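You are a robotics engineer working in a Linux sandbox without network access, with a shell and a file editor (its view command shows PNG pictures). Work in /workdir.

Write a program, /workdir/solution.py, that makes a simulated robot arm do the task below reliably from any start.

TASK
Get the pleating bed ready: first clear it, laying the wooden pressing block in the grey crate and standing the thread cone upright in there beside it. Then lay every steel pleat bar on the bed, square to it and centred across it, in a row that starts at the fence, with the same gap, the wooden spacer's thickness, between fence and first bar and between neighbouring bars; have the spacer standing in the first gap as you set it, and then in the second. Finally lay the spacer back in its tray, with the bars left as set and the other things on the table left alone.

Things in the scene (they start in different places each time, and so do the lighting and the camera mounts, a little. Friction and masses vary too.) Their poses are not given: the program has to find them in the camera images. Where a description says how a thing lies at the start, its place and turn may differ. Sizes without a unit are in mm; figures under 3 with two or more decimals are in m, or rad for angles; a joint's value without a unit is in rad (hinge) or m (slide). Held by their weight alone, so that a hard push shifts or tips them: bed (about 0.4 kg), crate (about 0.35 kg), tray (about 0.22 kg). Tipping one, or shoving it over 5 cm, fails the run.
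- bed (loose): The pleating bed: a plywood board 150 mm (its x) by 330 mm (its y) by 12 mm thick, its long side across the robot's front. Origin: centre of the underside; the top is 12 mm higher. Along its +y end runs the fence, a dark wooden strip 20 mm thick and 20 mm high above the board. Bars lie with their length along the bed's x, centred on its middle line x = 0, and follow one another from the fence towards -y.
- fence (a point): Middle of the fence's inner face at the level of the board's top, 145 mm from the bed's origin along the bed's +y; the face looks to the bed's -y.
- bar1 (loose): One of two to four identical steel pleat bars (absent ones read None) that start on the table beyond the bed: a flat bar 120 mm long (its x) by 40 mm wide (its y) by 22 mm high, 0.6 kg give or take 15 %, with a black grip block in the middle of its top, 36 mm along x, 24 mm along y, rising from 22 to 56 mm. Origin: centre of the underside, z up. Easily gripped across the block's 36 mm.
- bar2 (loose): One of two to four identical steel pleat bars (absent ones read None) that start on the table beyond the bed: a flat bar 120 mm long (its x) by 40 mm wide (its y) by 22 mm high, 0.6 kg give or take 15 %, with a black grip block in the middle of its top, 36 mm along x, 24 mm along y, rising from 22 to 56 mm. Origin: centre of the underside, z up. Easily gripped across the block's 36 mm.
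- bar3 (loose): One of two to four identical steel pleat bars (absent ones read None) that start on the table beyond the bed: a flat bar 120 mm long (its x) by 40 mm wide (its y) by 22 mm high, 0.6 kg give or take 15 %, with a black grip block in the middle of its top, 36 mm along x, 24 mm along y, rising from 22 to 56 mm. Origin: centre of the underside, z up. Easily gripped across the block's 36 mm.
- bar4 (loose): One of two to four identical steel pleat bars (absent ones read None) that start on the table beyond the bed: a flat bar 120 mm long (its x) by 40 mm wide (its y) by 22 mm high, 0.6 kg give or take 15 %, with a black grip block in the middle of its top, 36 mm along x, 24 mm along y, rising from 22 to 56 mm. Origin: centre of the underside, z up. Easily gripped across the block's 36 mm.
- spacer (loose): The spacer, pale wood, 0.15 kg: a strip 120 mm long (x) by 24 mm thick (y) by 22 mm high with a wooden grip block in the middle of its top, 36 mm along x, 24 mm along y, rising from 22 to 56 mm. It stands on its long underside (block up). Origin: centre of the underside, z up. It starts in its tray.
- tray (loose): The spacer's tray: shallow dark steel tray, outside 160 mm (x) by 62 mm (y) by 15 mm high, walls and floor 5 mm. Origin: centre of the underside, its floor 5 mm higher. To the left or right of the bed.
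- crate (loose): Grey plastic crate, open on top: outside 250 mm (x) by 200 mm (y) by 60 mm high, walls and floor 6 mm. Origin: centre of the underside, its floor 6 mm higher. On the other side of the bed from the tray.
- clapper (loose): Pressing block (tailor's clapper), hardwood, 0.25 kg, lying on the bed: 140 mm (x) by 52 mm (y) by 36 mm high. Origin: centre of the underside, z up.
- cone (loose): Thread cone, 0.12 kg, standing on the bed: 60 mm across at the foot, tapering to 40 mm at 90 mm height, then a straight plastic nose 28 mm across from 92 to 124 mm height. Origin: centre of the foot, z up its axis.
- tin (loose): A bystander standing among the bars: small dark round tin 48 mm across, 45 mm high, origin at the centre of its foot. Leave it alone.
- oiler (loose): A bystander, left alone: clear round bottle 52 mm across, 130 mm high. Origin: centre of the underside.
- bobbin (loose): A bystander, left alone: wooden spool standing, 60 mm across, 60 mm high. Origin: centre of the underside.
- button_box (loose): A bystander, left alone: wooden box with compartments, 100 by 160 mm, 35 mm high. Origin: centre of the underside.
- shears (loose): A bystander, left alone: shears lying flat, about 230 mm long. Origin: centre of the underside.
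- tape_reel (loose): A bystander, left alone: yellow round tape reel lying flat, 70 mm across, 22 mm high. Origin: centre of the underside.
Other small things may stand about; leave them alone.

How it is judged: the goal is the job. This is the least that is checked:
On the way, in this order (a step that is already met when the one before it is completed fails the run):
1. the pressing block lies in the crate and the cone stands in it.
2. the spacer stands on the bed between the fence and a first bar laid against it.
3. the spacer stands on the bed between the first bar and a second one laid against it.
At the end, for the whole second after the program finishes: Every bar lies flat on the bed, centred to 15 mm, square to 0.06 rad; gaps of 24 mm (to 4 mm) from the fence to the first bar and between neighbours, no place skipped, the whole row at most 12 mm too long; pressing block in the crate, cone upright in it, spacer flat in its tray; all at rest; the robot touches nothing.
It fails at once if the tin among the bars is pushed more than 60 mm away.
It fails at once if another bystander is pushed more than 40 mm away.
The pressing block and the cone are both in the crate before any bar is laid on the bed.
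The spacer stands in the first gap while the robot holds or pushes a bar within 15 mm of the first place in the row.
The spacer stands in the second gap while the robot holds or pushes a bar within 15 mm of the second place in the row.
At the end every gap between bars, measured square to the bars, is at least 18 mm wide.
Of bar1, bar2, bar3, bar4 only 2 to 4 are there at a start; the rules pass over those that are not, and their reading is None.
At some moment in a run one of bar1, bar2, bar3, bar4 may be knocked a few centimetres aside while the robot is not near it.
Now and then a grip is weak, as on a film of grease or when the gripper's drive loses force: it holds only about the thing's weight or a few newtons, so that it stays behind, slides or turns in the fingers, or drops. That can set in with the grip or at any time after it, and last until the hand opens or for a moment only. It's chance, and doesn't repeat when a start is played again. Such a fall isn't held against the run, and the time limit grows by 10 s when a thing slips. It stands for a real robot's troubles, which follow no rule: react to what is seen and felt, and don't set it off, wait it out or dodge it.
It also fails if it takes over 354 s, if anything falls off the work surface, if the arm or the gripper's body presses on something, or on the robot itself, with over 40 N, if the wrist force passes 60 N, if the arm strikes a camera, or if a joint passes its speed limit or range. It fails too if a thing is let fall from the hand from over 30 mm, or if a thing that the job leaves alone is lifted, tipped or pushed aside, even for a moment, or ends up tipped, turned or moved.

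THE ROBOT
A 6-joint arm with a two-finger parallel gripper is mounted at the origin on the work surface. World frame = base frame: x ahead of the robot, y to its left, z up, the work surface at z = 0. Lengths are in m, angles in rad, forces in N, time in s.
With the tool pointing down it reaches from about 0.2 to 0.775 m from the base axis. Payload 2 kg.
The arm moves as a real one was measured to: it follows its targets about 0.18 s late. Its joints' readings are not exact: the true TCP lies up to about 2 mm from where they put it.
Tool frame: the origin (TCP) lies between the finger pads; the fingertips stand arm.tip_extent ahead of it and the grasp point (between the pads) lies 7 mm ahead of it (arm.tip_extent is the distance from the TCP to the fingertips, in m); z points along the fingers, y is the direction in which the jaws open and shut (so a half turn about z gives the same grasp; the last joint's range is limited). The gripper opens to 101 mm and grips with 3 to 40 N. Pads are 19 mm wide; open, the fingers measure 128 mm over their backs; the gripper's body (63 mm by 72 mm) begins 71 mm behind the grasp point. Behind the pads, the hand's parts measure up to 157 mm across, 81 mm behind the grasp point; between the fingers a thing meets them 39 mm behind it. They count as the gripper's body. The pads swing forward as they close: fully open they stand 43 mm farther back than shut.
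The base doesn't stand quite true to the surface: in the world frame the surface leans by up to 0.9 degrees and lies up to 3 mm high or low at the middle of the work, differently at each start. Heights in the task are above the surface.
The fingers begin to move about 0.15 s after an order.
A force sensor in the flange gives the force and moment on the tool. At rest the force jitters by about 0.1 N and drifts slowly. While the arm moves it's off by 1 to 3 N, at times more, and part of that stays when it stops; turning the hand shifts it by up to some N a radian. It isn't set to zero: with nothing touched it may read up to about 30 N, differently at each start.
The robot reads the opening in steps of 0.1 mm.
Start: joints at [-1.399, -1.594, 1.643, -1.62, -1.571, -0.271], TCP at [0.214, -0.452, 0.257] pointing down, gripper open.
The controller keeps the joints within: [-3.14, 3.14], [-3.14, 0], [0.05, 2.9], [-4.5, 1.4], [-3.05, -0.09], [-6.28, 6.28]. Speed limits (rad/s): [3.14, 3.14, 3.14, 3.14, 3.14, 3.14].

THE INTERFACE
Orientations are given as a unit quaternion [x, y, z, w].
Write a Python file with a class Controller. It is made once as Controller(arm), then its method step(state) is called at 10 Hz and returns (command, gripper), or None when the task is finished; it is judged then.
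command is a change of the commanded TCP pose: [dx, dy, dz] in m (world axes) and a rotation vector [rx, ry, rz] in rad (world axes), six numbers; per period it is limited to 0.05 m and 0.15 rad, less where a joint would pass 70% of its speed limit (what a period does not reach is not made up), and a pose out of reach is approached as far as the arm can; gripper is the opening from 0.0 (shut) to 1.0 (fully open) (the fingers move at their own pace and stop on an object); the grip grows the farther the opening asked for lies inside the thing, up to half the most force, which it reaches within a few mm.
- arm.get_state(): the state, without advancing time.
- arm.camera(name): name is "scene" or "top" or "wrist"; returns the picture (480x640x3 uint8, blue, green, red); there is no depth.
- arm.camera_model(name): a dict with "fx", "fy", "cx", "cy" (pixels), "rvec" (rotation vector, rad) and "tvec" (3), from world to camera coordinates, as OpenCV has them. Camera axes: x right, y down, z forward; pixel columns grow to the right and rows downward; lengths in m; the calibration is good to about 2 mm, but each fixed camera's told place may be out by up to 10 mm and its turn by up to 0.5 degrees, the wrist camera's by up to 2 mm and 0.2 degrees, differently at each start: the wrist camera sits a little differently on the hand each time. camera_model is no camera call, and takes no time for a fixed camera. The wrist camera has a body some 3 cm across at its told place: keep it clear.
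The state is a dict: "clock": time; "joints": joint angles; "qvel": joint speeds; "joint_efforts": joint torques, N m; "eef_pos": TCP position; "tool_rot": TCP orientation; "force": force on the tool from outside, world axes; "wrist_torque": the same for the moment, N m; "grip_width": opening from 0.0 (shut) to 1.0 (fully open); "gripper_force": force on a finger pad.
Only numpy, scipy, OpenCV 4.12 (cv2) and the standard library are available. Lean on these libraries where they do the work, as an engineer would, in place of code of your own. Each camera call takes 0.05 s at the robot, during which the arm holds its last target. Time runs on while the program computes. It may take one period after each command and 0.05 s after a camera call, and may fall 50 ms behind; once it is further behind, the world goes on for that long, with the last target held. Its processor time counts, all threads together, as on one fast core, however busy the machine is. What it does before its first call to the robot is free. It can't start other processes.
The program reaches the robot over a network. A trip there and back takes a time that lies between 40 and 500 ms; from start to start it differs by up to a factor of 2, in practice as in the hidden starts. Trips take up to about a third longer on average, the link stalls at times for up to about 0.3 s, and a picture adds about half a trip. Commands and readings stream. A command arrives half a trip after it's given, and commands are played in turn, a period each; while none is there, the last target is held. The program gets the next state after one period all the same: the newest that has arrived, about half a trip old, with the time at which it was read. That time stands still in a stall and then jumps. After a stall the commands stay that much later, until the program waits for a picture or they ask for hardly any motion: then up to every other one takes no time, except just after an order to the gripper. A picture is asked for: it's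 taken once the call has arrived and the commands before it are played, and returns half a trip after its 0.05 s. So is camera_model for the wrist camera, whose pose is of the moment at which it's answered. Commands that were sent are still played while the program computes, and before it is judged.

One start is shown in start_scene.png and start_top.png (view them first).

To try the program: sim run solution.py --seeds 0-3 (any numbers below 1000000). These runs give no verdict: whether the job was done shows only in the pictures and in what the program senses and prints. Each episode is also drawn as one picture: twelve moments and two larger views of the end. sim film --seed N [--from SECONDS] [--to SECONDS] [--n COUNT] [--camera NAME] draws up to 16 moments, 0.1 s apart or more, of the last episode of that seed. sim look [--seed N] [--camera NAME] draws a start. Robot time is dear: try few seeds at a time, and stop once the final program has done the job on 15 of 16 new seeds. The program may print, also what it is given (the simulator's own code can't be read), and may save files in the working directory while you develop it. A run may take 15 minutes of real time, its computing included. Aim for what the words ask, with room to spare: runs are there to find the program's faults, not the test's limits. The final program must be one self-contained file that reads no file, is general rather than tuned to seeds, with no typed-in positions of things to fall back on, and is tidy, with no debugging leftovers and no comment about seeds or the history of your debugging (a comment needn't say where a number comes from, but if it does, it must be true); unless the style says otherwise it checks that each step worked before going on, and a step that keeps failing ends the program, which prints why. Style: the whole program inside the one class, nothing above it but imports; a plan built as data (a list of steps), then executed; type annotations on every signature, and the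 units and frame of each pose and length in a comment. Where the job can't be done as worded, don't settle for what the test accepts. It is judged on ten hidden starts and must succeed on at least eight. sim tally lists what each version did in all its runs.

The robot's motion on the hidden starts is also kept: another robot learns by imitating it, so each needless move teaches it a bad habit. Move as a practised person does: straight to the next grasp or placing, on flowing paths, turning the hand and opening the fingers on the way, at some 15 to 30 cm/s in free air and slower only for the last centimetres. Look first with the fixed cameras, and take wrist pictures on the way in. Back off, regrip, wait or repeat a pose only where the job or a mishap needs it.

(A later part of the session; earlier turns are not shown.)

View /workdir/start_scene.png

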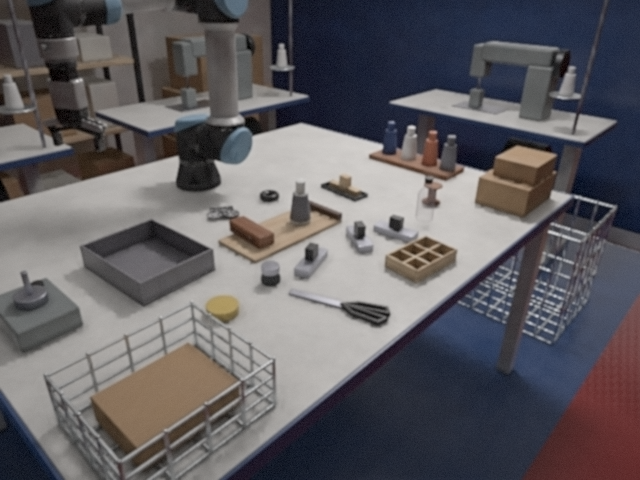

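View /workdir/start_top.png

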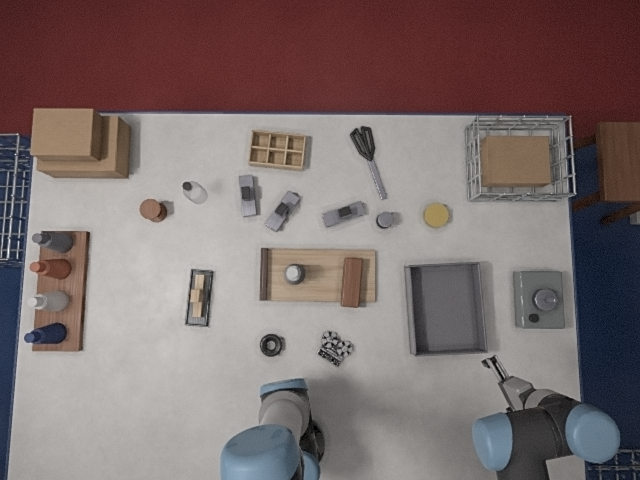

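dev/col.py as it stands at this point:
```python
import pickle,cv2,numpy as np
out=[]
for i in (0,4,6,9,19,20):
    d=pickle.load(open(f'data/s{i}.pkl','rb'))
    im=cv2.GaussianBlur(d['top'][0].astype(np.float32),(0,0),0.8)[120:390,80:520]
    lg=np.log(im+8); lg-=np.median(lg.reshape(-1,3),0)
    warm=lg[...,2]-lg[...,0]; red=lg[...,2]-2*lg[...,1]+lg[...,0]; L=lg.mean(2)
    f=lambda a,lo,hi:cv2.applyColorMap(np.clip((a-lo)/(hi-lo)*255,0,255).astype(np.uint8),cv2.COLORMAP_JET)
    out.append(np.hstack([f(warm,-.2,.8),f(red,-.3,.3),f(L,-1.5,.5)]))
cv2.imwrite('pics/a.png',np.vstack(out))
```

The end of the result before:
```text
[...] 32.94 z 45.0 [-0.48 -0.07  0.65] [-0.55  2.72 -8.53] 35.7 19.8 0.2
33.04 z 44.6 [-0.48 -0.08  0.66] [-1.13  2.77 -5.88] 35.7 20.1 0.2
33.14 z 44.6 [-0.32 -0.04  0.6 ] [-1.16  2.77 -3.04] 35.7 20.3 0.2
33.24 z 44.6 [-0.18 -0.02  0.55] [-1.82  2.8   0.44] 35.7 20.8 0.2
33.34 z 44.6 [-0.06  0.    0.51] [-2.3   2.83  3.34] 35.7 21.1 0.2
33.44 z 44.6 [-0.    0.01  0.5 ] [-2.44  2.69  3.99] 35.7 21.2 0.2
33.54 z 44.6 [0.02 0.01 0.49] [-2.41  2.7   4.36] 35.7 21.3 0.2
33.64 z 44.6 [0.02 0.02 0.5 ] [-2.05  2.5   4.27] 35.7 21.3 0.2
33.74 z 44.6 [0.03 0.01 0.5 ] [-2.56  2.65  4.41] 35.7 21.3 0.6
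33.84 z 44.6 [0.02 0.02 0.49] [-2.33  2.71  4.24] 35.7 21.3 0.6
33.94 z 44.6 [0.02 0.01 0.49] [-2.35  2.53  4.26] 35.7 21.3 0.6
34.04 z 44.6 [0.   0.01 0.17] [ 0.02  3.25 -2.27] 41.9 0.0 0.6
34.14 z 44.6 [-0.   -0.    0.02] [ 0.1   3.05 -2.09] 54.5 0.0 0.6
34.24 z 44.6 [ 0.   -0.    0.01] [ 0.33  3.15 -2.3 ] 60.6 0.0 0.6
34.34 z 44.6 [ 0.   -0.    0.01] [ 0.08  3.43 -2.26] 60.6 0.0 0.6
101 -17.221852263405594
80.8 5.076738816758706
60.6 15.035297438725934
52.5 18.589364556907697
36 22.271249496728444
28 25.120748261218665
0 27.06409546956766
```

```bash
cd /workdir; cat > solution.py <<'E'
from __future__ import annotations

import itertools
from collections.abc import Generator, Iterable, Sequence
from dataclasses import dataclass

import cv2
import numpy as np
from scipy.ndimage import uniform_filter1d
from scipy.spatial.transform import Rotation


class Controller:
    """Clears the pleating bed, sets the row of bars with the spacer and puts the spacer away.

    The top camera finds the things, the plan is built as a list of steps, and each step is one
    pick and place, aimed by one wrist picture on the way in and checked by one as the hand opens.

    Lengths are in m, angles in rad, forces in N and times in s unless a comment says otherwise.
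    A "pose" is a 4x4 matrix from a thing's own frame to the world (base) frame. A "stance" is the
    tool's pose as [x, y, z, yaw, pitch, roll] in the world frame, pitch = roll = 0 pointing down.
    """

    # Solids as boxes (x0, y0, z0, x1, y1, z1): mm, in the thing's own frame.
    BOXES = {
        "bed": [(-75, -165, 0, 75, 165, 12), (-75, 145, 12, 75, 165, 32)],
        "bar": [(-60, -20, 0, 60, 20, 22), (-18, -12, 22, 18, 12, 56)],
        "spacer": [(-60, -12, 0, 60, 12, 22), (-18, -12, 22, 18, 12, 56)],
        "clapper": [(-70, -26, 0, 70, 26, 36)],
        "cone": [(-27, -27, 0, 27, 27, 45), (-22, -22, 45, 22, 22, 92), (-14, -14, 92, 14, 14, 124)],
        "oiler": [(-24, -24, 0, 24, 24, 130)],
        "tray": [(-80, -31, 0, 80, 31, 5), (-80, -26, 5, -75, 26, 15), (75, -26, 5, 80, 26, 15),
                 (-80, -31, 5, 80, -26, 15), (-80, 26, 5, 80, 31, 15)],
        "crate": [(-125, -100, 0, 125, 100, 6), (-125, -94, 6, -119, 94, 60), (119, -94, 6, 125, 94, 60),
                  (-125, -100, 6, 125, -94, 60), (-125, 94, 6, 125, 100, 60)],
    }
    # Outlines of the round things as frustums (radius0, z0, radius1, z1): mm, own frame.
    FRUSTUMS = {"cone": [(30, 0, 20, 91), (14, 92, 14, 124)], "oiler": [(26, 0, 26, 85), (11, 116, 11, 130)]}
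    # Points inside a dark part, then inside each part that must look lighter: mm, own frame.
    SHADES = {
        "bar": [[(x, y, 48) for x in (-11, 0, 11) for y in (-5, 5)],
                [(x, y, 17) for x in (40, 46, 52) for y in (-10, 10)],
                [(-x, y, 17) for x in (40, 46, 52) for y in (-10, 10)]],
        "bed": [[(x, 155, 30) for x in range(-50, 51, 20)], [(x, -155, 12) for x in range(-50, 51, 20)]],
        "oiler": [[(x, y, 127) for x in (-5, 0, 5) for y in (-4, 4)],
                  [(x, y, 127) for x in (-20, 0, 20) for y in (-20, 20)]],
    }
    WOODEN = {"bar": False, "cone": False, "oiler": False, "spacer": True, "clapper": True}
    # Height of the face that things are laid on: m, own frame.
    FLOORS = {"bed": 0.012, "crate": 0.006, "tray": 0.005}
    # Grasps: TCP height (m) and hand yaw (rad) in the thing's frame, and width between the pads (m).
    GRASPS = {"bar": (0.045, np.pi / 2, 0.036), "spacer": (0.045, np.pi / 2, 0.036),
              "clapper": (0.023, 0.0, 0.052), "cone": (0.119, 0.0, 0.028)}

    FENCE_Y, GAP, BAR_WIDTH = 0.145, 0.024, 0.040  # m, along the bed's y
    STROKE = 0.101  # m, the gripper's full opening
    PERIOD = 0.1  # s
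    SPEED, LIFT_SPEED, SLOW_SPEED = 0.27, 0.17, 0.06  # m/s
    TURN_RATE = 1.2  # rad/s
    CLUTTER, HEADROOM = 0.060, 0.025  # m above the surface: the low bystanders, and the room left over things
    SEEN = 0.42  # least match, out of 1, at which a thing counts as seen
    DOWN = np.diag([1.0, -1.0, -1.0, 1.0])  # the tool's frame when it points down at yaw 0

    class Mishap(Exception):
        """Something went wrong that another try at the step may put right."""

    @dataclass(eq=False)
    class Thing:
        kind: str
        pose: np.ndarray  # world frame, m
        match: float = 0.0  # how well it matched the last picture, 0 to 1
        home: np.ndarray | None = None  # pose at which it was first picked up: world frame, m
        lost: bool = False  # the wrist camera missed it, so the top camera has to look for it

    @dataclass(eq=False)
    class Step:
        name: str
        thing: Controller.Thing
        base: Controller.Thing | None  # what it is laid on; None for the work surface
        spot: np.ndarray  # pose in the base's frame (world frame without a base), m
        slack: tuple[float, float, float]  # error accepted in the spot's frame: x (m), y (m), yaw (rad)
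        after: Controller.Thing | None = None  # the spot's y counts from this bar's middle
        against: Controller.Step | None = None  # the step that stands the spacer in this bar's gap
        tries: int = 0

    class View:
        """One picture with its camera, and the maps that edges are looked for in."""

        def __init__(self, image: np.ndarray, model: dict, pose: np.ndarray) -> None:
            self.pose = pose  # camera to world, m
            self.focal = np.array([model["fx"], model["fy"]])  # pixels
            self.centre = np.array([model["cx"], model["cy"]])  # pixels
            # Log lightness, warmth and redness: a shadow changes only the first.
            log = cv2.log(cv2.GaussianBlur(image.astype(np.float32), (0, 0), 0.7) + 12)
            self.tone = cv2.transform(log, np.float32([[1 / 3, 1 / 3, 1 / 3], [-1, 0, 1], [1, -2, 1]]))
            gx, gy = (cv2.Sobel(self.tone, -1, *order, scale=1 / 8) for order in ((1, 0), (0, 1)))
            xx, yy, xy = (cv2.transform(a, np.ones((1, 3), np.float32)) for a in (gx * gx, gy * gy, gx * gy))
            # Cosine and sine of twice the edge normal's angle, fading where the edge is faint.
            energy = xx + yy + 0.018 ** 2
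            self.grain = cv2.merge([(xx - yy) / energy, 2 * xy / energy])
            self.free = np.pad(np.ones(np.subtract(image.shape[:2], 8), np.uint8), 4)  # 0 where nothing shows

        def project(self, points: np.ndarray) -> np.ndarray:
            """Pixels of world points (m)."""
            local = (points - self.pose[:3, 3]) @ self.pose[:3, :3]
            return local[..., :2] / np.maximum(local[..., 2:], 1e-3) * self.focal + self.centre

        def lift(self, pixels: np.ndarray, z: float) -> np.ndarray:
            """World points (m) at which the rays through the pixels reach the world height z (m)."""
            rays = np.c_[(pixels - self.centre) / self.focal, np.ones(len(pixels))] @ self.pose[:3, :3].T
            return self.pose[:3, 3] + rays * (z - self.pose[2, 3]) / rays[:, 2:]

        def read(self, layer: np.ndarray, points: np.ndarray, shifts: np.ndarray = np.zeros((1, 3))) -> np.ndarray:
            """The layer's values at the points, one row per shift (both world frame, m)."""
            camera = np.c_[np.diag([*self.focal, 1])[:, :2], [*self.centre, 1]] @ self.pose[:3, :3].T
            a, b = np.float32((points - self.pose[:3, 3]) @ camera.T), np.float32(shifts @ camera.T)
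            u, v, depth = (a[:, i] + b[:, i, None] for i in range(3))
            depth = np.maximum(depth, 1e-3)
            return cv2.remap(layer, u / depth, v / depth, cv2.INTER_NEAREST)

        def scale(self, point: np.ndarray) -> float:
            """Pixels per metre at a world point (m)."""
            return self.focal[0] / np.linalg.norm(point - self.pose[:3, 3])

    def __init__(self, arm: object) -> None:
        self.arm = arm
        self.boxes = {kind: np.reshape(boxes, (-1, 2, 3)) / 1000 for kind, boxes in self.BOXES.items()}  # m
        self.edges = {kind: self.box_edges(boxes) for kind, boxes in self.boxes.items()}
        self.things: list[Controller.Thing] = []
        self.held: Controller.Thing | None = None
        self.in_hand = np.eye(4)  # pose of the held thing in the tool frame, m
        self.heights: list[np.ndarray] = []  # measured points of the work surface: world frame, m
        self.surface = np.zeros(3)  # its plane, z = a x + b y + c: world frame, m
        self.opening = self.STROKE  # m, as ordered
        self.script = self.run()

    def step(self, state: dict) -> tuple[np.ndarray, float] | None:
        self.state = state
        return next(self.script, None)

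    # ---------------------------------------------------------------- the plan

    def make_plan(self) -> list[Controller.Step]:
        """The job as a list of steps. Spots are in the frame of what the thing is laid on, m."""
        bed, crate, tray, cone, clapper, spacer = (
            self.all_of(kind)[0] for kind in ("bed", "crate", "tray", "cone", "clapper", "spacer"))
        # The tall cone goes first, and to the crate's far side, where it is out of the hand's way.
        far = -np.sign(self.relative(crate.pose, bed.pose)[1, 3])
        floor, board = self.FLOORS["crate"], self.FLOORS["bed"]
        plan = [
            self.Step("cone into the crate", cone, crate, self.frame(-0.068, far * 0.043, floor), (0.02, 0.02, np.pi)),
            self.Step("block into the crate", clapper, crate, self.frame(0.03, -far * 0.018, floor), (0.1, 0.07, np.pi)),
        ]
        before = None
        for n, bar in enumerate(self.all_of("bar"), 1):
            face = -self.BAR_WIDTH / 2 if before else self.FENCE_Y
            gauge = None
            if n <= 2:
                gauge = self.Step(f"spacer into gap {n}", spacer, bed, self.frame(0, face - self.GAP / 2, board),
                                  (0.012, 0.0022, 0.03), before)
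                plan.append(gauge)
            plan.append(self.Step(f"bar {n} onto the bed", bar, bed,
                                  self.frame(0, face - self.GAP - self.BAR_WIDTH / 2, board),
                                  (0.009, 0.0027, 0.03), before, gauge))
            before = bar
        plan.append(self.Step("spacer into the tray", spacer, tray, self.frame(z=self.FLOORS["tray"]),
                              (0.015, 0.014, 0.2)))
        return plan

    def run(self) -> Generator:
        """Look, plan, and carry the steps out; earlier work that has been disturbed is redone first."""
        self.stance = self.stance_of(self.tool_pose())  # as ordered
        try:
            self.survey()
            plan = self.make_plan()
            for count in range(1, len(plan) + 1):
                while step := self.next_step(plan[:count]):
                    yield from self.attempt(step, plan[:count])
                    if count == len(plan) and not self.next_step(plan):
                        yield from self.withdraw()
            print("Done: the bed is ready.")
        except self.Mishap as reason:
            print(f"Stopped: {reason}.")

    def unmet(self, steps: list[Controller.Step]) -> list[Controller.Step]:
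        """Those of the steps so far whose result should still stand, and does not."""
        last = steps[-1]
        due = [s for s in steps if s.thing.kind != "spacer" or s is last or (s is last.against and not self.met(last))]
        return [s for s in due if not self.met(s)]

    def next_step(self, steps: list[Controller.Step]) -> Controller.Step | None:
        """The first unmet step, or the move that has to come before it."""
        for step in self.unmet(steps):
            in_the_way = self.held if self.held not in (None, step.thing) else self.blocker(step)
            if in_the_way:
                return self.Step(f"{in_the_way.kind} out of the way", in_the_way, None, in_the_way.home,
                                 (0.02, 0.02, np.pi))
            return step
        return None

    def attempt(self, step: Controller.Step, steps: list[Controller.Step]) -> Generator:
        """One try at a step, counted against the step that the plan has come to."""
        steps[-1].tries += 1
        if steps[-1].tries > 8:
            raise self.Mishap(f"'{step.name}' keeps failing")
        try:
            if not self.held:
                yield from self.approach(step)
                if self.next_step(steps) is not step and step in steps:
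                    return
                yield from self.grasp(step)
            yield from self.carry(step)
            if self.next_step(steps) is not step and step in steps:
                raise self.Mishap("the place is not as it was left")
            yield from self.lay(step)
        except self.Mishap as reason:
            print(f"{self.state['clock']:.1f} s, {step.name}: {reason}.")

    def goal(self, step: Controller.Step) -> np.ndarray:
        """Where the step's thing belongs: world frame, m."""
        if not step.base:
            return step.spot
        y = self.relative(step.base.pose, step.after.pose)[1, 3] if step.after else 0.0  # m, bed frame
        return step.base.pose @ self.frame(y=y) @ step.spot

    def met(self, step: Controller.Step) -> bool:
        error = self.relative(self.goal(step), step.thing.pose)  # m, the goal's frame
        off = np.abs([error[0, 3], error[1, 3], self.half_turns(self.yaw_of(error))])
        return bool(step.thing is not self.held and step.thing.match >= self.SEEN and np.all(off < step.slack)
                    and abs(error[2, 3]) < 0.008 and error[2, 2] > np.cos(0.08))

    def blocker(self, step: Controller.Step) -> Controller.Thing | None:
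        """A thing that the robot has handled before and that now lies in the step's spot."""
        points = self.apply(self.goal(step), self.edges[step.thing.kind][0] * 0.9 + [0, 0, 0.005])
        for thing in self.things:
            if thing.home is not None and thing is not step.thing and self.distance(thing, points).min() < -0.003:
                return thing
        return None

    # ---------------------------------------------------------------- pick and place

    def grasp_pose(self, step: Controller.Step) -> np.ndarray:
        """Tool pose (world frame, m) for the grasp that needs the least turning on the way to the goal."""
        height, yaw, _ = self.GRASPS[step.thing.kind]
        turn = self.yaw_of(self.relative(step.thing.pose, self.goal(step)))
        if step.thing.kind != "cone":
            turn -= self.half_turns(turn)
        step.thing.pose = step.thing.pose @ self.frame(yaw=turn)
        return step.thing.pose @ self.frame(z=height, yaw=yaw) @ self.DOWN

    def approach(self, step: Controller.Step) -> Generator:
        """Bring the open hand over the thing and find it with the wrist camera."""
        thing = step.thing
        if thing.lost:
            yield from self.seek(thing)
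        yield from self.travel(self.frame(z=0.065) @ self.grasp_pose(step), self.GRASPS[thing.kind][2] + 0.024)
        yield from self.hold(1)
        view = self.wrist_view()
        if not self.heights:
            self.register(view)
        thing.lost = not self.track(view, thing, reach=0.06)
        if thing.lost:
            raise self.Mishap(f"the {thing.kind} is not where it was expected")

    def grasp(self, step: Controller.Step) -> Generator:
        """Go down, close the fingers and check that they hold the thing."""
        thing, target = step.thing, self.grasp_pose(step)
        width = self.GRASPS[thing.kind][2]  # m
        if thing.home is None:
            thing.home = thing.pose
        aside = np.linalg.norm(target[:2, 3] - self.stance[:2])  # m
        yield from self.move([(self.frame(z=min(0.035 + 2 * aside, 0.065)) @ target, self.LIFT_SPEED),
                              (target, 2 * self.SLOW_SPEED)])
        self.opening = width - 0.012
        deadline = self.state["clock"] + self.lag + 0.6
        while self.state["clock"] < deadline and self.state["gripper_force"] < 12:
            yield from self.hold(1)
        if abs(self.width() - width) > 0.005 or self.state["gripper_force"] < 12:
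            yield from self.let_go(width)
            raise self.Mishap("the fingers got no firm hold")
        self.held, self.in_hand = thing, self.relative(target, thing.pose)

    def carry(self, step: Controller.Step) -> Generator:
        """Bring the thing over its spot, then measure it, its base and its neighbours in one picture."""
        hover = self.goal(step) @ self.frame(y=0.010 * self.open_side(step), z=0.032)
        yield from self.travel(hover @ np.linalg.inv(self.in_hand), self.opening)
        yield from self.hold(2)
        view = self.wrist_view()
        self.check_hold()
        self.track_held(view)
        self.track_base(view, step)

    def open_side(self, step: Controller.Step) -> float:
        """Sign along the bed's y of the side from which the thing is slid up to its neighbour; 0 off the bed."""
        if not step.base or step.base.kind != "bed":
            return 0.0
        spacer = self.all_of("spacer")[0]
        x, y = self.relative(self.goal(step), spacer.pose)[:2, 3]  # m, the goal's frame
        return 1.0 if spacer is not step.thing and abs(x) < 0.12 and -0.05 < y < 0 else -1.0

    def lay(self, step: Controller.Step) -> Generator:
        """Slide the thing up to its neighbour, lower it until it is felt to stand, let go and check."""
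        goal, thing = self.goal(step), step.thing
        if step.against and self.met(step.against):
            spacer_y = self.relative(goal, step.against.thing.pose)[1, 3]  # m, the goal's frame
            goal = goal @ self.frame(y=spacer_y - (self.GAP + self.BAR_WIDTH) / 2)
        to_tool = np.linalg.inv(self.in_hand)
        carried = self.state["force"][2]
        yield from self.move([(goal @ self.frame(y=0.005 * self.open_side(step), z=0.008) @ to_tool, 2 * self.SLOW_SPEED),
                              (goal @ self.frame(z=0.0015) @ to_tool, self.SLOW_SPEED / 2)])
        yield from self.touch_down(carried)
        thing.pose, self.held = self.tool_pose() @ self.in_hand, None
        yield from self.let_go(self.width())
        view = self.wrist_view()
        self.track_base(view, step)
        self.track(view, thing)
        if not self.met(step):
            raise self.Mishap(f"the {thing.kind} did not come to rest on its spot")

    def touch_down(self, carried: float) -> Generator:
        """Creep down until the upward force exceeds that while carrying (N), then ease off."""
        lowest = self.stance[2] - 0.015  # m, world frame
        read_at = None
        while self.state["force"][2] < carried + 2.5 and self.stance[2] > lowest:
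            self.check_hold()
            stalled, read_at = self.state["clock"] == read_at, self.state["clock"]
            # The arm runs on for one lag after the touch: this pace keeps that to 1.5 mm.
            sink = 0.0 if stalled else 0.0015 * self.PERIOD / self.lag  # m
            yield self.order(self.stance - [0, 0, sink, 0, 0, 0])
        yield self.order(np.r_[self.stance[:2], self.state["eef_pos"][2] - 0.0004, self.stance[3:]])

    def let_go(self, width: float) -> Generator:
        """Open the fingers clear of a thing of this width (m)."""
        self.opening = width + 0.018
        deadline = self.state["clock"] + self.lag + 1.0
        while self.width() < width + 0.003 and self.state["clock"] < deadline:
            yield from self.hold(1)

    def check_hold(self) -> None:
        """Follow the held thing, and notice when the fingers have closed on nothing."""
        if self.held and self.width() < self.opening + 0.005:
            thing, self.held = self.held, None
            thing.pose, thing.match = self.seat(self.frame(*thing.pose[:2, 3], 0, self.yaw_of(thing.pose))), 0.0
            raise self.Mishap(f"the {thing.kind} slipped out of the fingers")
        if self.held:
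            self.held.pose = self.tool_pose() @ self.in_hand

    def withdraw(self) -> Generator:
        """Lift the hand clear, and check with the top camera that the row is still as it was set."""
        yield from self.move([(self.frame(z=0.08) @ self.pose_of(self.stance), self.LIFT_SPEED)])
        view = self.top_view()

    def seek(self, thing: Controller.Thing) -> Generator:
        raise self.Mishap("lost")
        yield

    # ---------------------------------------------------------------- motion

    def order(self, stance: np.ndarray) -> tuple[np.ndarray, float]:
        """The command that takes the ordered stance to this one."""
        turn = self.pose_of(stance)[:3, :3] @ self.pose_of(self.stance)[:3, :3].T
        command = np.r_[stance[:3] - self.stance[:3], Rotation.from_matrix(turn).as_rotvec()]
        self.stance = stance
        return command, self.opening / self.STROKE

    def hold(self, periods: int) -> Generator:
        for _ in range(periods):
            yield self.order(self.stance)

    def move(self, legs: list[tuple[np.ndarray, float]], opening: float | None = None) -> Generator:
        """Flow through tool poses (world frame, m), each with its speed (m/s); set the opening (m) half way."""
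        stances = np.array([self.stance] + [self.stance_of(pose) for pose, _ in legs])
        strides = np.diff(stances, axis=0)
        times = np.r_[0, np.cumsum(np.maximum(np.linalg.norm(strides[:, :3], axis=1) / [speed for _, speed in legs],
                                              np.linalg.norm(strides[:, 3:], axis=1) / self.TURN_RATE) + 1e-6)]
        # A running mean over the straight legs ramps the speed and rounds the corners.
        ramp, fine = 0.35, self.PERIOD / 10  # s
        ticks = np.arange(10 * np.ceil((times[-1] + ramp) / self.PERIOD) + 1) * fine - ramp / 2
        path = np.stack([np.interp(ticks, times, column) for column in stances.T], axis=1)
        path = uniform_filter1d(path, round(ramp / fine), axis=0, mode="nearest")[10::10]
        quiet = self.state["force"]
        for n, stance in enumerate(path):
            if opening is not None and n >= len(path) / 2:
                self.opening = opening
            self.check_hold()
            if np.linalg.norm(self.state["force"] - quiet) > 22:
                yield self.order(self.stance_of(self.tool_pose()))
                raise self.Mishap("the hand ran into something")
            yield self.order(stance)

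    def travel(self, target: np.ndarray, opening: float) -> Generator:
        """Go to a tool pose (world frame, m) in an arch just high enough for what lies on the way."""
        start = self.pose_of(self.stance)
        line = np.linspace(start[:3, 3], target[:3, 3], 30)
        line[:, 2] = np.c_[line[:, :2], np.ones(len(line))] @ self.surface + 0.02
        tops = [self.apply(t.pose, self.edges[t.kind][0])[:, 2].max() for t in self.things
                if t is not self.held and self.distance(t, line).min() < 0.072]
        hang = self.arm.tip_extent  # m below the TCP
        if self.held:
            hang = max(hang, self.apply(self.in_hand, self.edges[self.held.kind][0])[:, 2].max())
        level = max([line[:, 2].max() - 0.02 + self.CLUTTER] + tops) + self.HEADROOM + hang  # m, world z of the TCP
        up, over = (self.frame(z=max(level - pose[2, 3], 0.0)) @ pose for pose in (start, target))
        yield from self.move([(up, self.LIFT_SPEED), (over, self.SPEED), (target, self.LIFT_SPEED)], opening)

    def tool_pose(self) -> np.ndarray:
        """The tool's pose as last read: world frame, m."""
        return self.rigid(Rotation.from_quat(self.state["tool_rot"]), self.state["eef_pos"])

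    def width(self) -> float:
        """The opening as last read, m."""
        return self.state["grip_width"] * self.STROKE

    def hand_parts(self, width: float) -> list[np.ndarray]:
        """Corners of the hand's convex parts at an opening (m): tool frame, m."""
        half = width / 2
        tip = self.arm.tip_extent - 0.055 + np.sqrt(0.055 ** 2 - (half + 0.003) ** 2)  # the pads swing on links
        pad = [(0.010, y, z) for y in (half, half + 0.014) for z in (tip, tip - 0.045)]
        links = [(0.016, y, z) for y, z in ((half + 0.002, tip - 0.034), (half + 0.027, tip - 0.036),
                                            (half + 0.027, tip - 0.06), (0.04, -0.09), (0.002, -0.085))]
        body = [(0.024, y, z) for y in (0.0, 0.04) for z in (-0.078, -0.13)]
        return [np.array([(front * x, side * y, z) for x, y, z in part for front in (-1, 1)])
                for part in (pad, links, body) for side in (-1, 1)]

    # ---------------------------------------------------------------- finding things with the top camera

    def top_view(self) -> Controller.View:
        return self.View(self.arm.camera("top"), self.top_model, self.top_pose)

    def survey(self) -> None:
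        """Read the cameras' models, time the link, and find everything in one top picture."""
        self.top_model = self.arm.camera_model("top")
        self.top_pose = self.camera_pose(self.top_model)  # world frame, m
        asked = self.arm.get_state()["clock"]
        self.wrist_model = self.arm.camera_model("wrist")
        self.mount = self.relative(self.tool_pose(), self.camera_pose(self.wrist_model))  # tool frame, m
        view = self.top_view()
        self.lag = 0.28 + (self.arm.get_state()["clock"] - asked) / 2.5  # s from an order to feeling its effect

        grid = np.mgrid[0.25:0.75:30j, -0.5:0.5:60j, 0:1].reshape(3, -1).T  # m, world frame: the arm's working area
        self.neutral = np.median(view.read(view.tone, grid)[0], axis=0)  # the bare table's tone
        _, warm, red = cv2.split(view.tone - self.neutral)
        wood = self.blobs(view, warm > 0.12, 0.02, 0.008)
        bed = self.discover(view, "bed", [pose @ self.frame(yaw=side * np.pi / 2) for pose, length, breadth in wood
                                          for side in (-1, 1) if 0.28 < length < 0.42 and 0.12 < breadth < 0.25], 0.03)
        board = np.zeros(warm.shape, np.uint8)
        corners = np.array([(x, y, 0.012) for x, y in ((-0.07, -0.16), (0.07, -0.16), (0.07, 0.14), (-0.07, 0.14))])
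        cv2.fillConvexPoly(board, np.int32(view.project(self.apply(bed.pose, corners))), 1)
        reddish = warm + red > np.median((warm + red)[board > 0]) + 0.08
        on_bed, in_tray = self.frame(z=self.FLOORS["bed"]), self.frame(z=self.FLOORS["tray"])
        self.discover(view, "clapper", [on_bed @ pose for pose, _, _ in self.blobs(view, reddish, 0.048, 0.03)
                                        if self.distance(bed, pose[None, :3, 3])[0] < 0.01], 0.02, 0.3)
        self.discover(view, "cone", [on_bed @ pose for pose, _, _ in
                                     self.blobs(view, (warm < 0.12) & (board > 0), 0.06, 0.025)], 0.02, 0.0)
        spacer = self.discover(view, "spacer", [in_tray @ pose for pose, length, breadth in wood
                                                if 0.09 < length < 0.15 and breadth < 0.06], 0.012)
        tray = self.discover(view, "tray", [np.linalg.inv(in_tray) @ spacer.pose], 0.018)
        side = -np.sign(self.relative(bed.pose, tray.pose)[1, 3])
        self.discover(view, "crate", [self.frame(*bed.pose[:2, 3] + [0, side * 0.4])], 0.28, 0.5)

        spots = self.dark_spots(view)
        bars = [self.find(view, "bar", [self.frame(x, y)], 0.008, np.pi / 2) for x, y, _ in view.lift(spots, 0.05)
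                if self.open_table(x, y)]
        for bar in sorted(bars, key=self.match_of, reverse=True):
            if bar.match > self.SEEN and self.open_table(*bar.pose[:2, 3]) and len(self.all_of("bar")) < 4:
                self.things.append(bar)
        if not self.all_of("bar"):
            raise self.Mishap("the top camera shows no bar")
        # The oiler is the one bystander that stands higher than the hand travels.
        oiler = self.find(view, "oiler", [self.frame(x, y) for x, y, _ in view.lift(spots, 0.127)
                                          if self.open_table(x, y)], 0.006, 0.0)
        if oiler.match > self.SEEN:
            self.things.append(oiler)

    def discover(self, view: Controller.View, kind: str, seeds: list[np.ndarray], reach: float,
                 swing: float = 0.18) -> Controller.Thing:
        """Add the thing that find() gives to the known ones; the job cannot be done without it."""
        thing = self.find(view, kind, seeds, reach, swing)
        if thing.match < self.SEEN:
            raise self.Mishap(f"the top camera does not show the {kind}")
        self.things.append(thing)
        return thing

    def open_table(self, x: float, y: float) -> bool:
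        """Whether a world position (m) is in front of the robot and not taken by a known thing."""
        point = np.array([[x, y, 0.003]])
        return x > 0.1 and 0.2 < np.hypot(x, y) < 0.9 and all(self.distance(t, point)[0] > 0.012 for t in self.things)

    def blobs(self, view: Controller.View, mask: np.ndarray, z: float,
              thinnest: float) -> list[tuple[np.ndarray, float, float]]:
        """Pose on the surface, length and breadth of the mask's patches, taken at height z: world frame, m."""
        size = round(thinnest * view.focal[0] / view.pose[2, 3]) | 1  # pixels
        mask = cv2.morphologyEx(np.uint8(mask), cv2.MORPH_OPEN, cv2.getStructuringElement(cv2.MORPH_ELLIPSE, (size, size)))
        found = []
        for contour in cv2.findContours(mask, cv2.RETR_EXTERNAL, cv2.CHAIN_APPROX_SIMPLE)[0]:
            (x, y), (a, b), degrees = cv2.minAreaRect(np.float32(view.lift(contour[:, 0], z)[:, :2]))
            if x > 0.1 and 0.2 < np.hypot(x, y) < 0.8:
                found.append((self.frame(x, y, 0, np.radians(degrees + 90 * (a < b))), max(a, b), min(a, b)))
        return found

    @staticmethod
    def dark_spots(view: Controller.View) -> np.ndarray:
        """Pixels at the middle of dark patches that are about a grip block's size in a top picture."""
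        depth = cv2.morphologyEx(view.tone[..., 0], cv2.MORPH_BLACKHAT, np.ones((19, 19), np.uint8))
        depth = cv2.GaussianBlur(cv2.erode(depth, np.ones((5, 5), np.uint8)), (0, 0), 1.5)
        return np.argwhere((depth == cv2.dilate(depth, np.ones((11, 11), np.uint8))) & (depth > 0.22))[:, ::-1]

    # ---------------------------------------------------------------- following things with the wrist camera

    def wrist_view(self) -> Controller.View:
        """A wrist picture with the hand masked out."""
        image = self.arm.camera("wrist")
        self.state = self.arm.get_state()
        tool = self.tool_pose()
        view = self.View(image, self.wrist_model, tool @ self.mount)
        for part in self.hand_parts(self.width()):
            hull = cv2.convexHull(np.int32(view.project(self.apply(tool, part))))
            cv2.fillConvexPoly(view.free, hull, 0)
            cv2.polylines(view.free, [hull], True, 0, 14)
        return view

    def register(self, view: Controller.View) -> None:
        """Correct the top camera's place, and all it has found, by where the wrist camera sees the bed."""
        bed = self.all_of("bed")[0]
        seen = self.find(view, "bed", [bed.pose], 0.03, 0.03, self.others(bed), rise=0.008)
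        shift = self.frame(*seen.pose[:3, 3] - bed.pose[:3, 3])  # m, world frame
        self.top_pose = shift @ self.top_pose
        for thing in self.things:
            thing.pose = shift @ thing.pose
        bed.pose = seen.pose
        self.note_height(bed.pose[:3, 3])

    def note_height(self, point: np.ndarray) -> None:
        """Refit the surface's plane with one more point on it (world frame, m), favouring a small lean."""
        self.heights.append(point)
        points = np.array(self.heights)
        rows = np.vstack([np.c_[points[:, :2], np.ones(len(points))], 0.2 * np.eye(3)[:2]])
        self.surface = np.linalg.lstsq(rows, np.r_[points[:, 2], 0, 0], rcond=None)[0]

    def floor_at(self, point: np.ndarray) -> float:
        """Height above the surface (m) of what a thing would lie on at a world position (m)."""
        for base in self.things:
            if base.kind in self.FLOORS:
                if np.all(np.abs(self.apply(np.linalg.inv(base.pose), point)[:2]) < self.boxes[base.kind][0, 1, :2]):
                    return self.FLOORS[base.kind]
        return 0.0

    def seat(self, pose: np.ndarray, floor: float | None = None) -> np.ndarray:
        """The upright pose (world frame, m) at the same place and yaw, a floor's height (m) above the surface."""
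        x, y = pose[:2, 3]
        z = self.surface @ [x, y, 1] + (self.floor_at(pose[:3, 3]) if floor is None else floor)
        lean = Rotation.from_rotvec([self.surface[1], -self.surface[0], 0])
        return self.rigid(lean, [x, y, z]) @ self.frame(yaw=self.yaw_of(pose))

    def track(self, view: Controller.View, thing: Controller.Thing, reach: float = 0.0) -> bool:
        """Measure a resting thing anew, searching within reach (m) as well; says whether it was seen."""
        floor = 0.0 if thing.kind in self.FLOORS else self.floor_at(thing.pose[:3, 3])
        expected, others = self.seat(thing.pose, floor), self.others(thing)
        seen = self.find(view, thing.kind, [expected], 0.004, 0.0, others, rise=0.003)
        if reach or seen.match < self.SEEN:
            moved = self.find(view, thing.kind, [expected], reach or 0.06, 0.0 if thing.kind == "cone" else 12 * (reach or 0.06),
                              others, rise=0.003)
            if moved.match > seen.match + 0.03:
                seen = moved
        thing.match = seen.match
        if seen.match >= self.SEEN:
            thing.pose = seen.pose
            self.note_height(seen.pose[:3, 3] - [0, 0, floor])
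        return seen.match >= self.SEEN

    def track_base(self, view: Controller.View, step: Controller.Step) -> None:
        """Measure the step's base and what lies on it in plain view; the rest moves with the base."""
        base = step.base
        if not base:
            return
        riders = [t for t in self.others(base) if t is not step.thing and self.distance(base, t.pose[None, :3, 3])[0] < 0.008]
        before = base.pose
        self.track(view, base, reach=0.008)
        for thing in riders:
            thing.pose = base.pose @ self.relative(before, thing.pose)
        for thing in riders:
            if base.kind == "bed" and view.read(view.free, self.apply(thing.pose, self.edges[thing.kind][0])).mean() > 0.8:
                self.track(view, thing)

    def track_held(self, view: Controller.View) -> None:
        """Measure how the thing sits in the hand; it may have slid down or turned between the pads."""
        thing, tool = self.held, self.tool_pose()
        axes = tool[:3, :3]
        turned = [tool @ self.rigid(Rotation.from_rotvec([0, angle, 0]), np.zeros(3)) @ self.in_hand
                  for angle in np.linspace(-0.6, 0.6, 13)]
        fits = []
        for poses, shifts, spread in (  # shifts and spreads in the tool frame: m, rad
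                ([thing.pose], np.mgrid[-2:2:3j, -4:4:9j, 0:1], [0.002, 0.003, 0.001, 0.004, 0.008, 0.01]),
                (turned, np.mgrid[-6:6:7j, -3:3:5j, -3:27:11j], [0.004, 0.003, 0.004, 0.01, 0.1, 0.02])):
            for pose in self.search(view, thing.kind, poses, shifts.reshape(3, -1).T @ axes.T / 1000, 0.0015, [])[:2]:
                pose = self.refine(view, thing.kind, pose, axes, spread, [])
                fits.append(self.Thing(thing.kind, pose, self.score(view, view.grain, thing.kind, pose, [])[0]))
        best = max(fits, key=self.match_of)
        if best.match < fits[0].match + 0.05:
            best = fits[0]
        thing.pose, thing.match, self.in_hand = best.pose, best.match, self.relative(tool, best.pose)

    # ---------------------------------------------------------------- matching a solid to a picture

    def find(self, view: Controller.View, kind: str, seeds: list[np.ndarray], reach: float, swing: float,
             others: Sequence[Controller.Thing] = (), rise: float = 1e-5) -> Controller.Thing:
        """The best match within reach (m) and swing (rad) of the seed poses, whose height is good to rise (m)."""
        best = self.Thing(kind, np.eye(4))
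        if not seeds:
            return best
        pitch = float(np.clip(reach / 12, 1.0 / view.scale(seeds[0][:3, 3]), 0.008))  # m
        ticks = np.arange(-round(reach / pitch), round(reach / pitch) + 1) * pitch
        shifts = np.stack(np.meshgrid(ticks, ticks, [0.0]), axis=-1).reshape(-1, 3)
        count = round(swing * np.abs(self.boxes[kind]).max() / max(1.5 * pitch, 0.004))
        poses = [self.frame(*seed[:3, 3], yaw) @ self.frame(*-seed[:3, 3]) @ seed
                 for seed in seeds for yaw in np.arange(-count, count + 1) * swing / max(count, 1)]
        for pose in self.search(view, kind, poses, shifts, pitch, others)[:3]:
            pose = self.refine(view, kind, pose, np.eye(3), [0.005, 0.005, rise, 1e-4, 1e-4, 0.05], others)
            match = self.score(view, view.grain, kind, pose, others)[0]
            if match > best.match:
                best = self.Thing(kind, pose, match)
        return best

    def search(self, view: Controller.View, kind: str, poses: list[np.ndarray], shifts: np.ndarray, pitch: float,
               others: Sequence[Controller.Thing]) -> list[np.ndarray]:
        """Each pose at its best shift (world frame, m; about pitch apart), the best match first."""
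        blur = round(1.4 * pitch * view.scale(poses[0][:3, 3])) | 1  # pixels
        grain = cv2.blur(view.grain, (blur, blur))
        # Where the picture does not tell shifts apart, the smallest wins.
        length = np.linalg.norm(shifts, axis=1)
        scores = np.array([self.score(view, grain, kind, pose, others, shifts) for pose in poses])
        scores -= 0.02 * length / length.max()
        return [self.frame(*shifts[scores[n].argmax()]) @ poses[n] for n in np.argsort(-scores.max(axis=1))]

    def score(self, view: Controller.View, grain: np.ndarray, kind: str, pose: np.ndarray,
              others: Sequence[Controller.Thing], shifts: np.ndarray = np.zeros((1, 3))) -> np.ndarray:
        """How well edges and colours agree, 0 to 1, with the solid at the pose plus each shift (world frame, m)."""
        points, normals = self.outline(view, kind, pose, others)
        if len(points) < 20:
            return np.zeros(len(shifts))
        # The short edges together weigh as much as the long ones: they alone fix the place lengthwise.
        weights = 1 / (np.sum(normals @ (normals.T @ normals) * normals, axis=1) + 0.1 * len(points))
        wanted = np.c_[normals[:, 0] ** 2 - normals[:, 1] ** 2, 2 * normals.prod(axis=1)] * weights[:, None]
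        score = view.read(grain, points, shifts).reshape(len(shifts), -1) @ np.float32(wanted.ravel() / weights.sum())
        if kind in self.SHADES:
            parts = [self.showing(view, self.apply(pose, np.array(part) / 1000)) for part in self.SHADES[kind]]
            if all(len(part) for part in parts):
                dark, *light = (view.read(view.tone, part, shifts)[..., 0].mean(axis=1) for part in parts)
                score *= np.interp(np.min(light, axis=0) - dark, [0.0, 0.25], [0.4, 1.0])
        if kind in self.WOODEN:
            core = self.showing(view, self.apply(pose, np.vstack(
                [np.linspace(low, high, 9)[2:-2] for low, high in self.boxes[kind]])))
            if len(core):
                wooden = view.read(view.tone, core, shifts)[..., 1] > self.neutral[1] + 0.12
                score *= np.interp((wooden == self.WOODEN[kind]).mean(axis=1), [0.4, 0.9], [0.4, 1.0])
        return score

    def refine(self, view: Controller.View, kind: str, pose: np.ndarray, axes: np.ndarray, spread: list[float],
               others: Sequence[Controller.Thing]) -> np.ndarray:
        """Fit the solid's edges to the picture's. Spread: how far the pose may be out along (m) and about (rad) the axes."""
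        prior, total = np.diag(np.power(spread, -2.0)), np.zeros(6)
        for span in (max(3, round(0.003 * view.scale(pose[:3, 3]))), 3, 2):  # pixels
            points, normals = self.outline(view, kind, pose, others)
            if len(points) < 20:
                break
            pixels = view.project(points)
            offsets, trust = self.edge_offsets(view, pixels, normals, span)
            motions = [*axes.T, *(np.cross(axis, points - pose[:3, 3]) for axis in axes.T)]
            slopes = np.stack([np.sum((view.project(points + 1e-5 * motion) - pixels) * normals, axis=1) / 1e-5
                               for motion in motions], axis=1)
            change = np.zeros(6)
            for tolerance in span / np.arange(1, 5):
                weighted = slopes.T * trust / (1 + ((offsets - slopes @ change) / tolerance) ** 2) ** 2 / 4
                change = np.linalg.solve(weighted @ slopes + prior, weighted @ offsets - prior @ total)
            total += change
            pose = self.rigid(Rotation.from_rotvec(axes @ change[3:]) * Rotation.from_matrix(pose[:3, :3]),
                              pose[:3, 3] + axes @ change[:3])
        return pose

    @staticmethod
    def edge_offsets(view: Controller.View, pixels: np.ndarray, normals: np.ndarray,
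                     span: int) -> tuple[np.ndarray, np.ndarray]:
        """Distance along each normal to the nearest clear edge within span (both in pixels), and its weight."""
        ticks = np.arange(-span - 1, span + 1.01, 0.5)
        across = pixels[:, None] + ticks[:, None] * normals[:, None]
        along = (normals[:, ::-1] * [-1.2, 1.2])[:, None]
        profile = sum(cv2.remap(view.tone, np.float32(across + k * along), None, cv2.INTER_LINEAR) for k in (-1, 0, 1))
        slope = np.linalg.norm(profile[:, 2:] - profile[:, :-2], axis=2) / 3
        left, mid, right = slope[:, :-2], slope[:, 1:-1], slope[:, 2:]
        trust = ((mid >= left) & (mid > right) & (mid > 0.012)) * mid / (mid + 0.03)
        peaks = ticks[2:-2] + 0.25 * np.clip((right - left) / np.maximum(2 * mid - left - right, 1e-9), -1, 1)
        best = np.arange(len(pixels)), np.argmax(trust * np.exp(-0.5 * (ticks[2:-2] / span) ** 2), axis=1)
        return peaks[best], trust[best]

    def outline(self, view: Controller.View, kind: str, pose: np.ndarray,
                others: Sequence[Controller.Thing]) -> tuple[np.ndarray, np.ndarray]:
        """Points (world frame, m) on the solid's visible edges, and the edges' unit normals in the picture."""
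        eye = view.pose[:3, 3]
        if kind in self.FRUSTUMS:
            points, along = self.round_edges(kind, self.apply(np.linalg.inv(pose), eye))
        else:
            points, along = self.edges[kind]
        points, along = self.apply(pose, points), along @ pose[:3, :3].T
        tangents = (view.project(points + 1e-3 * along) - view.project(points)) / 1e-3
        lengths = np.linalg.norm(tangents, axis=1)
        keep = (view.read(view.free, points)[0] > 0) & (lengths > 0.35 * view.scale(pose[:3, 3]))
        if kind not in self.FRUSTUMS:
            keep[keep] = ~self.hidden(kind, pose, eye, points[keep], -2e-5)
        for other in others:
            keep[keep] = ~self.hidden(other.kind, other.pose, eye, points[keep], 0.0)
        return points[keep], tangents[keep, ::-1] * [-1, 1] / lengths[keep, None]

    @staticmethod
    def showing(view: Controller.View, points: np.ndarray) -> np.ndarray:
        """Those world points (m) that are in the picture and not behind the hand."""
        return points[view.read(view.free, points)[0] > 0]

    def hidden(self, kind: str, pose: np.ndarray, eye: np.ndarray, points: np.ndarray, margin: float) -> np.ndarray:
        """Which points the solid, grown by margin, hides from the eye (all world frame, m)."""
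        points, eye = ((p - pose[:3, 3]) @ pose[:3, :3] for p in (points, eye))
        low, high = ((self.boxes[kind][:, n, :, None] + grow - points.T) / (eye - points + 1e-12).T
                     for n, grow in enumerate((-margin, margin)))
        enter, leave = np.minimum(low, high).max(axis=1), np.maximum(low, high).min(axis=1)
        return np.any(np.maximum(enter, 0) < np.minimum(leave, 1), axis=0)

    @staticmethod
    def box_edges(boxes: np.ndarray) -> tuple[np.ndarray, np.ndarray]:
        """Points (own frame, m) along the true edges of a union of boxes, and the edges' directions."""
        pitch = max(0.004, np.ptp(boxes[..., 0]) / 30)  # m
        ticks, unit, rows = (np.arange(-50, 50) + 0.5) * pitch, np.eye(3), []
        for box, axis, i, j in itertools.product(boxes, range(3), (0, 1), (0, 1)):
            u, v = (axis + 1) % 3, (axis + 2) % 3
            stops = ticks[(ticks > box[0, axis] + 0.0015) & (ticks < box[1, axis] - 0.0015)]
            points = stops[:, None] * unit[axis] + box[i, u] * unit[u] + box[j, v] * unit[v]
            # One or three of the four quadrants round a true edge are solid; two make a flat face.
            probes = [(points + a * unit[u] + b * unit[v])[:, None] for a in (-1e-4, 1e-4) for b in (-1e-4, 1e-4)]
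            solid = sum(((p > boxes[:, 0]) & (p < boxes[:, 1])).all(axis=2).any(axis=1) for p in probes)
            rows += [np.r_[point, unit[axis]] for point in points[solid % 2 == 1]]
        rows = np.unique(np.round(rows, 6), axis=0)
        return rows[:, :3], rows[:, 3:]

    def round_edges(self, kind: str, eye: np.ndarray) -> tuple[np.ndarray, np.ndarray]:
        """Points and directions on a round thing's rims and flanks, as seen from the eye (own frame, m)."""
        frustums = np.array(self.FRUSTUMS[kind]) / 1000
        angles = np.linspace(0, 2 * np.pi, 32, endpoint=False)
        ring, up = np.c_[np.cos(angles), np.sin(angles), np.zeros(32)], np.array([0.0, 0.0, 1.0])
        points, along = [], []
        for r0, z0, r1, z1 in frustums:
            points += [r0 * ring + z0 * up, r1 * ring + z1 * up]
            along += [np.cross(up, ring)] * 2
            grazing = (r0 + (r1 - r0) * (eye[2] - z0) / (z1 - z0)) / (np.hypot(*eye[:2]) + 1e-9)
            for side in (-1, 1) if abs(grazing) < 0.9 else ():
                angle = np.arctan2(eye[1], eye[0]) + side * np.arccos(grazing)
                out = np.array([np.cos(angle), np.sin(angle), 0.0])
                points.append(np.linspace(r0 * out + z0 * up, r1 * out + z1 * up, round((z1 - z0) / 0.006)))
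                along.append(np.tile(up + out * (r1 - r0) / (z1 - z0), (len(points[-1]), 1)))
        points, along = np.vstack(points), np.vstack(along)
        rays = (eye - points) / np.linalg.norm(eye - points, axis=1, keepdims=True)
        probes = points[:, None] + rays[:, None] * np.geomspace(0.002, 0.12, 16)[:, None]
        radii = np.interp(probes[..., 2], frustums[:, 1::2].ravel(), frustums[:, ::2].ravel(), left=0, right=0)
        clear = np.all(np.hypot(probes[..., 0], probes[..., 1]) > radii - 3e-4, axis=1)
        return points[clear], along[clear]

    # ---------------------------------------------------------------- small helpers

    def all_of(self, kind: str) -> list[Controller.Thing]:
        return [thing for thing in self.things if thing.kind == kind]

    def others(self, thing: Controller.Thing) -> list[Controller.Thing]:
        """The loose things near enough to hide part of this one."""
        return [t for t in self.things if t is not thing and t.kind in self.GRASPS
                and self.distance(thing, t.pose[None, :3, 3])[0] < 0.09]

    def distance(self, thing: Controller.Thing, points: np.ndarray) -> np.ndarray:
        """Distance (m) from each world point (m) to the thing, negative inside it."""
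        local, boxes = self.apply(np.linalg.inv(thing.pose), points)[:, None], self.boxes[thing.kind]
        beyond = np.maximum(boxes[:, 0] - local, local - boxes[:, 1])
        return (np.linalg.norm(np.maximum(beyond, 0), axis=2) + np.minimum(beyond.max(axis=2), 0)).min(axis=1)

    def pose_of(self, stance: np.ndarray) -> np.ndarray:
        return self.rigid(Rotation.from_euler("ZYX", stance[3:]), stance[:3]) @ self.DOWN

    def stance_of(self, pose: np.ndarray) -> np.ndarray:
        """The stance of a tool pose, with the yaw in the turn that keeps the last joint within its range."""
        yaw, pitch, roll = Rotation.from_matrix((pose @ self.DOWN)[:3, :3]).as_euler("ZYX")
        return np.r_[pose[:3, 3], (yaw + 2.2) % (2 * np.pi) - 2.2, pitch, roll]

    def camera_pose(self, model: dict) -> np.ndarray:
        """A camera's pose: world frame, m."""
        return np.linalg.inv(self.rigid(Rotation.from_rotvec(np.array(model["rvec"])), model["tvec"]))

    @staticmethod
    def match_of(thing: Controller.Thing) -> float:
        return thing.match

    @staticmethod
    def frame(x: float = 0.0, y: float = 0.0, z: float = 0.0, yaw: float = 0.0) -> np.ndarray:
        """The pose at x, y, z (m), turned by yaw (rad) about z."""
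        c, s = np.cos(yaw), np.sin(yaw)
        return np.array([[c, -s, 0, x], [s, c, 0, y], [0, 0, 1, z], [0, 0, 0, 1]])

    @staticmethod
    def rigid(rotation: Rotation, position: Iterable[float]) -> np.ndarray:
        pose = np.eye(4)
        pose[:3, :3], pose[:3, 3] = rotation.as_matrix(), position
        return pose

    @staticmethod
    def relative(frame: np.ndarray, pose: np.ndarray) -> np.ndarray:
        """A pose expressed in another pose's frame."""
        return np.linalg.solve(frame, pose)

    @staticmethod
    def apply(pose: np.ndarray, points: np.ndarray) -> np.ndarray:
        return points @ pose[:3, :3].T + pose[:3, 3]

    @staticmethod
    def yaw_of(pose: np.ndarray) -> float:
        return float(np.arctan2(pose[1, 0], pose[0, 0]))

    @staticmethod
    def half_turns(angle: float) -> float:
        """What is left of an angle (rad) after taking off whole half turns."""
        return (angle + np.pi / 2) % np.pi - np.pi / 2
E
cat > dev/t1.py <<'E'
import sys,pickle,time,glob,re; sys.path.insert(0,'.')
from solution import *
cv2.setNumThreads(1)
class Arm:
    tip_extent=.022
    def __init__(s,d): s.d=d
    def camera(s,n): return s.d[n][0]
    def camera_model(s,n): return s.d[n][1]
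    def get_state(s): return s.d['state']
class C(Controller):
    def find(s,v,k,*a,**kw):
        r=super().find(v,k,*a,**kw); s.rec.setdefault(k,[]).append(r.match); return r
ims=[]
ids=[int(a) for a in sys.argv[1:]] or sorted(int(re.findall(r'\d+',f)[0]) for f in glob.glob('data/s[0-9]*.pkl'))
for i in ids:
    d=pickle.load(open(f'data/s{i}.pkl','rb')); c=C(Arm(d)); c.state=d['state']; c.rec={}
    t=time.process_time()
    try: c.survey()
    except c.Mishap as e: print('FAIL',e)
    print(i,'%.2f'%(time.process_time()-t),' | '.join(k+' '+' '.join('%.2f'%t for t in sorted(v)[::-1][:6]) for k,v in c.rec.items()),len(c.all_of('bar')))
    v=c.top_view(); im=d['top'][0].copy()
    for t in c.things:
        for q in v.project(c.outline(v,t.kind,t.pose,[])[0]): im[round(q[1]),round(q[0])]=(0,255,0)
    im=im[130:400,80:520].copy(); cv2.putText(im,str(i),(5,20),0,.6,(0,0,255),2); ims.append(im)
ims+=[ims[0]*0]*(-len(ims)%4)
for j in range(0,len(ims),24): cv2.imwrite(f'pics/tops{j//24}.jpg',np.vstack([np.hstack(ims[i:i+4]) for i in range(j,min(j+24,len(ims)),4)]))
E
OMP_NUM_THREADS=1 python3 dev/t1.py
```

```text
0 1.38 bed 0.84 | clapper 0.82 | cone 0.74 | spacer 0.72 | tray 0.69 | crate 0.76 | bar 0.71 0.63 0.58 0.53 0.26 0.26 | oiler 0.78 4
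1 1.17 bed 0.85 | clapper 0.87 | cone 0.73 | spacer 0.78 | tray 0.88 | crate 0.84 | bar 0.70 0.68 0.33 0.30 0.28 0.26 | oiler 0.79 2
2 1.29 bed 0.80 | clapper 0.81 | cone 0.73 | spacer 0.81 | tray 0.86 | crate 0.82 | bar 0.79 0.73 0.53 0.28 0.28 0.27 | oiler 0.78 3
3 1.48 bed 0.78 | clapper 0.67 | cone 0.81 | spacer 0.73 | tray 0.78 | crate 0.72 | bar 0.70 0.66 0.61 0.59 0.27 0.26 | oiler 0.76 4
4 1.10 bed 0.84 | clapper 0.87 | cone 0.81 | spacer 0.71 | tray 0.84 | crate 0.77 | bar 0.74 0.73 0.69 0.69 0.32 0.29 | oiler 0.75 4
5 1.31 bed 0.80 | clapper 0.72 | cone 0.75 | spacer 0.79 | tray 0.82 | crate 0.78 | bar 0.76 0.76 0.26 0.25 0.25 0.24 | oiler 0.80 2
6 1.04 bed 0.86 | clapper 0.83 | cone 0.72 | spacer 0.82 | tray 0.79 | crate 0.83 | bar 0.67 0.65 0.62 0.60 0.31 0.28 | oiler 0.78 4
7 1.40 bed 0.86 | clapper 0.67 | cone 0.79 | spacer 0.70 | tray 0.78 | crate 0.84 | bar 0.69 0.67 0.56 0.29 0.29 0.29 | oiler 0.77 3
8 0.98 bed 0.84 | clapper 0.69 | cone 0.87 | spacer 0.70 | tray 0.82 | crate 0.76 | bar 0.72 0.71 0.27 0.25 0.25 0.23 | oiler 0.82 2
9 1.06 bed 0.84 | clapper 0.84 | cone 0.70 | spacer 0.72 | tray 0.82 | crate 0.83 | bar 0.75 0.56 0.32 0.32 0.26 0.25 | oiler 0.76 2
10 1.04 bed 0.80 | clapper 0.76 | cone 0.71 | spacer 0.70 | tray 0.77 | crate 0.75 | bar 0.77 0.72 0.68 0.25 0.25 0.24 | oiler 0.74 3
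11 0.85 bed 0.86 | clapper 0.72 | cone 0.79 | spacer 0.75 | tray 0.89 | crate 0.80 | bar 0.66 0.65 0.30 0.26 0.23 0.22 | oiler 0.74 2
12 1.32 bed 0.85 | clapper 0.81 | cone 0.82 | spacer 0.78 | tray 0.85 | crate 0.75 | bar 0.68 0.61 0.57 0.43 0.34 0.32 | oiler 0.69 4
13 1.32 bed 0.82 | clapper 0.80 | cone 0.75 | spacer 0.60 | tray 0.68 | crate 0.73 | bar 0.67 0.63 0.58 0.36 0.30 0.27 | oiler 0.74 3
14 1.38 bed 0.85 | clapper 0.73 | cone 0.71 | spacer 0.82 | tray 0.86 | crate 0.81 | bar 0.64 0.64 0.56 0.54 0.35 0.28 | oiler 0.80 4
15 0.83 bed 0.87 | clapper 0.80 | cone 0.82 | spacer 0.80 | tray 0.75 | crate 0.78 | bar 0.69 0.56 0.56 0.29 0.26 0.23 | oiler 0.77 3
16 1.09 bed 0.86 | clapper 0.79 | cone 0.72 | spacer 0.80 | tray 0.78 | crate 0.76 | bar 0.69 0.64 0.63 0.57 0.31 0.28 | oiler 0.77 4
17 1.22 bed 0.79 | clapper 0.75 | cone 0.78 | spacer 0.80 | tray 0.90 | crate 0.80 | bar 0.76 0.64 0.53 0.30 0.25 0.23 | oiler 0.79 3
18 1.23 bed 0.83 | clapper 0.80 | cone 0.83 | spacer 0.74 | tray 0.88 | crate 0.83 | bar 0.70 0.69 0.32 0.24 0.23 0.23 | oiler 0.76 2
19 0.91 bed 0.78 | clapper 0.74 | cone 0.74 | spacer 0.72 | tray 0.82 | crate 0.84 | bar 0.74 0.60 0.32 0.29 0.28 0.24 | oiler 0.77 2
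20 1.19 bed 0.82 | clapper 0.87 | cone 0.82 | spacer 0.71 | tray 0.78 | crate 0.77 | bar 0.76 0.71 0.68 0.58 0.28 0.27 | oiler 0.80 4
21 1.09 bed 0.85 | clapper 0.79 | cone 0.68 | spacer 0.77 | tray 0.85 | crate 0.75 | bar 0.56 0.55 0.29 0.27 0.27 0.27 | oiler 0.78 2
22 1.41 bed 0.81 | clapper 0.75 | cone 0.69 | spacer 0.73 | tray 0.76 | crate 0.85 | bar 0.76 0.68 0.60 0.48 0.29 0.28 | oiler 0.75 4
23 1.03 bed 0.87 | clapper 0.83 | cone 0.84 | spacer 0.80 | tray 0.79 | crate 0.76 | bar 0.66 0.58 0.34 0.29 0.28 0.26 | oiler 0.85 2
```

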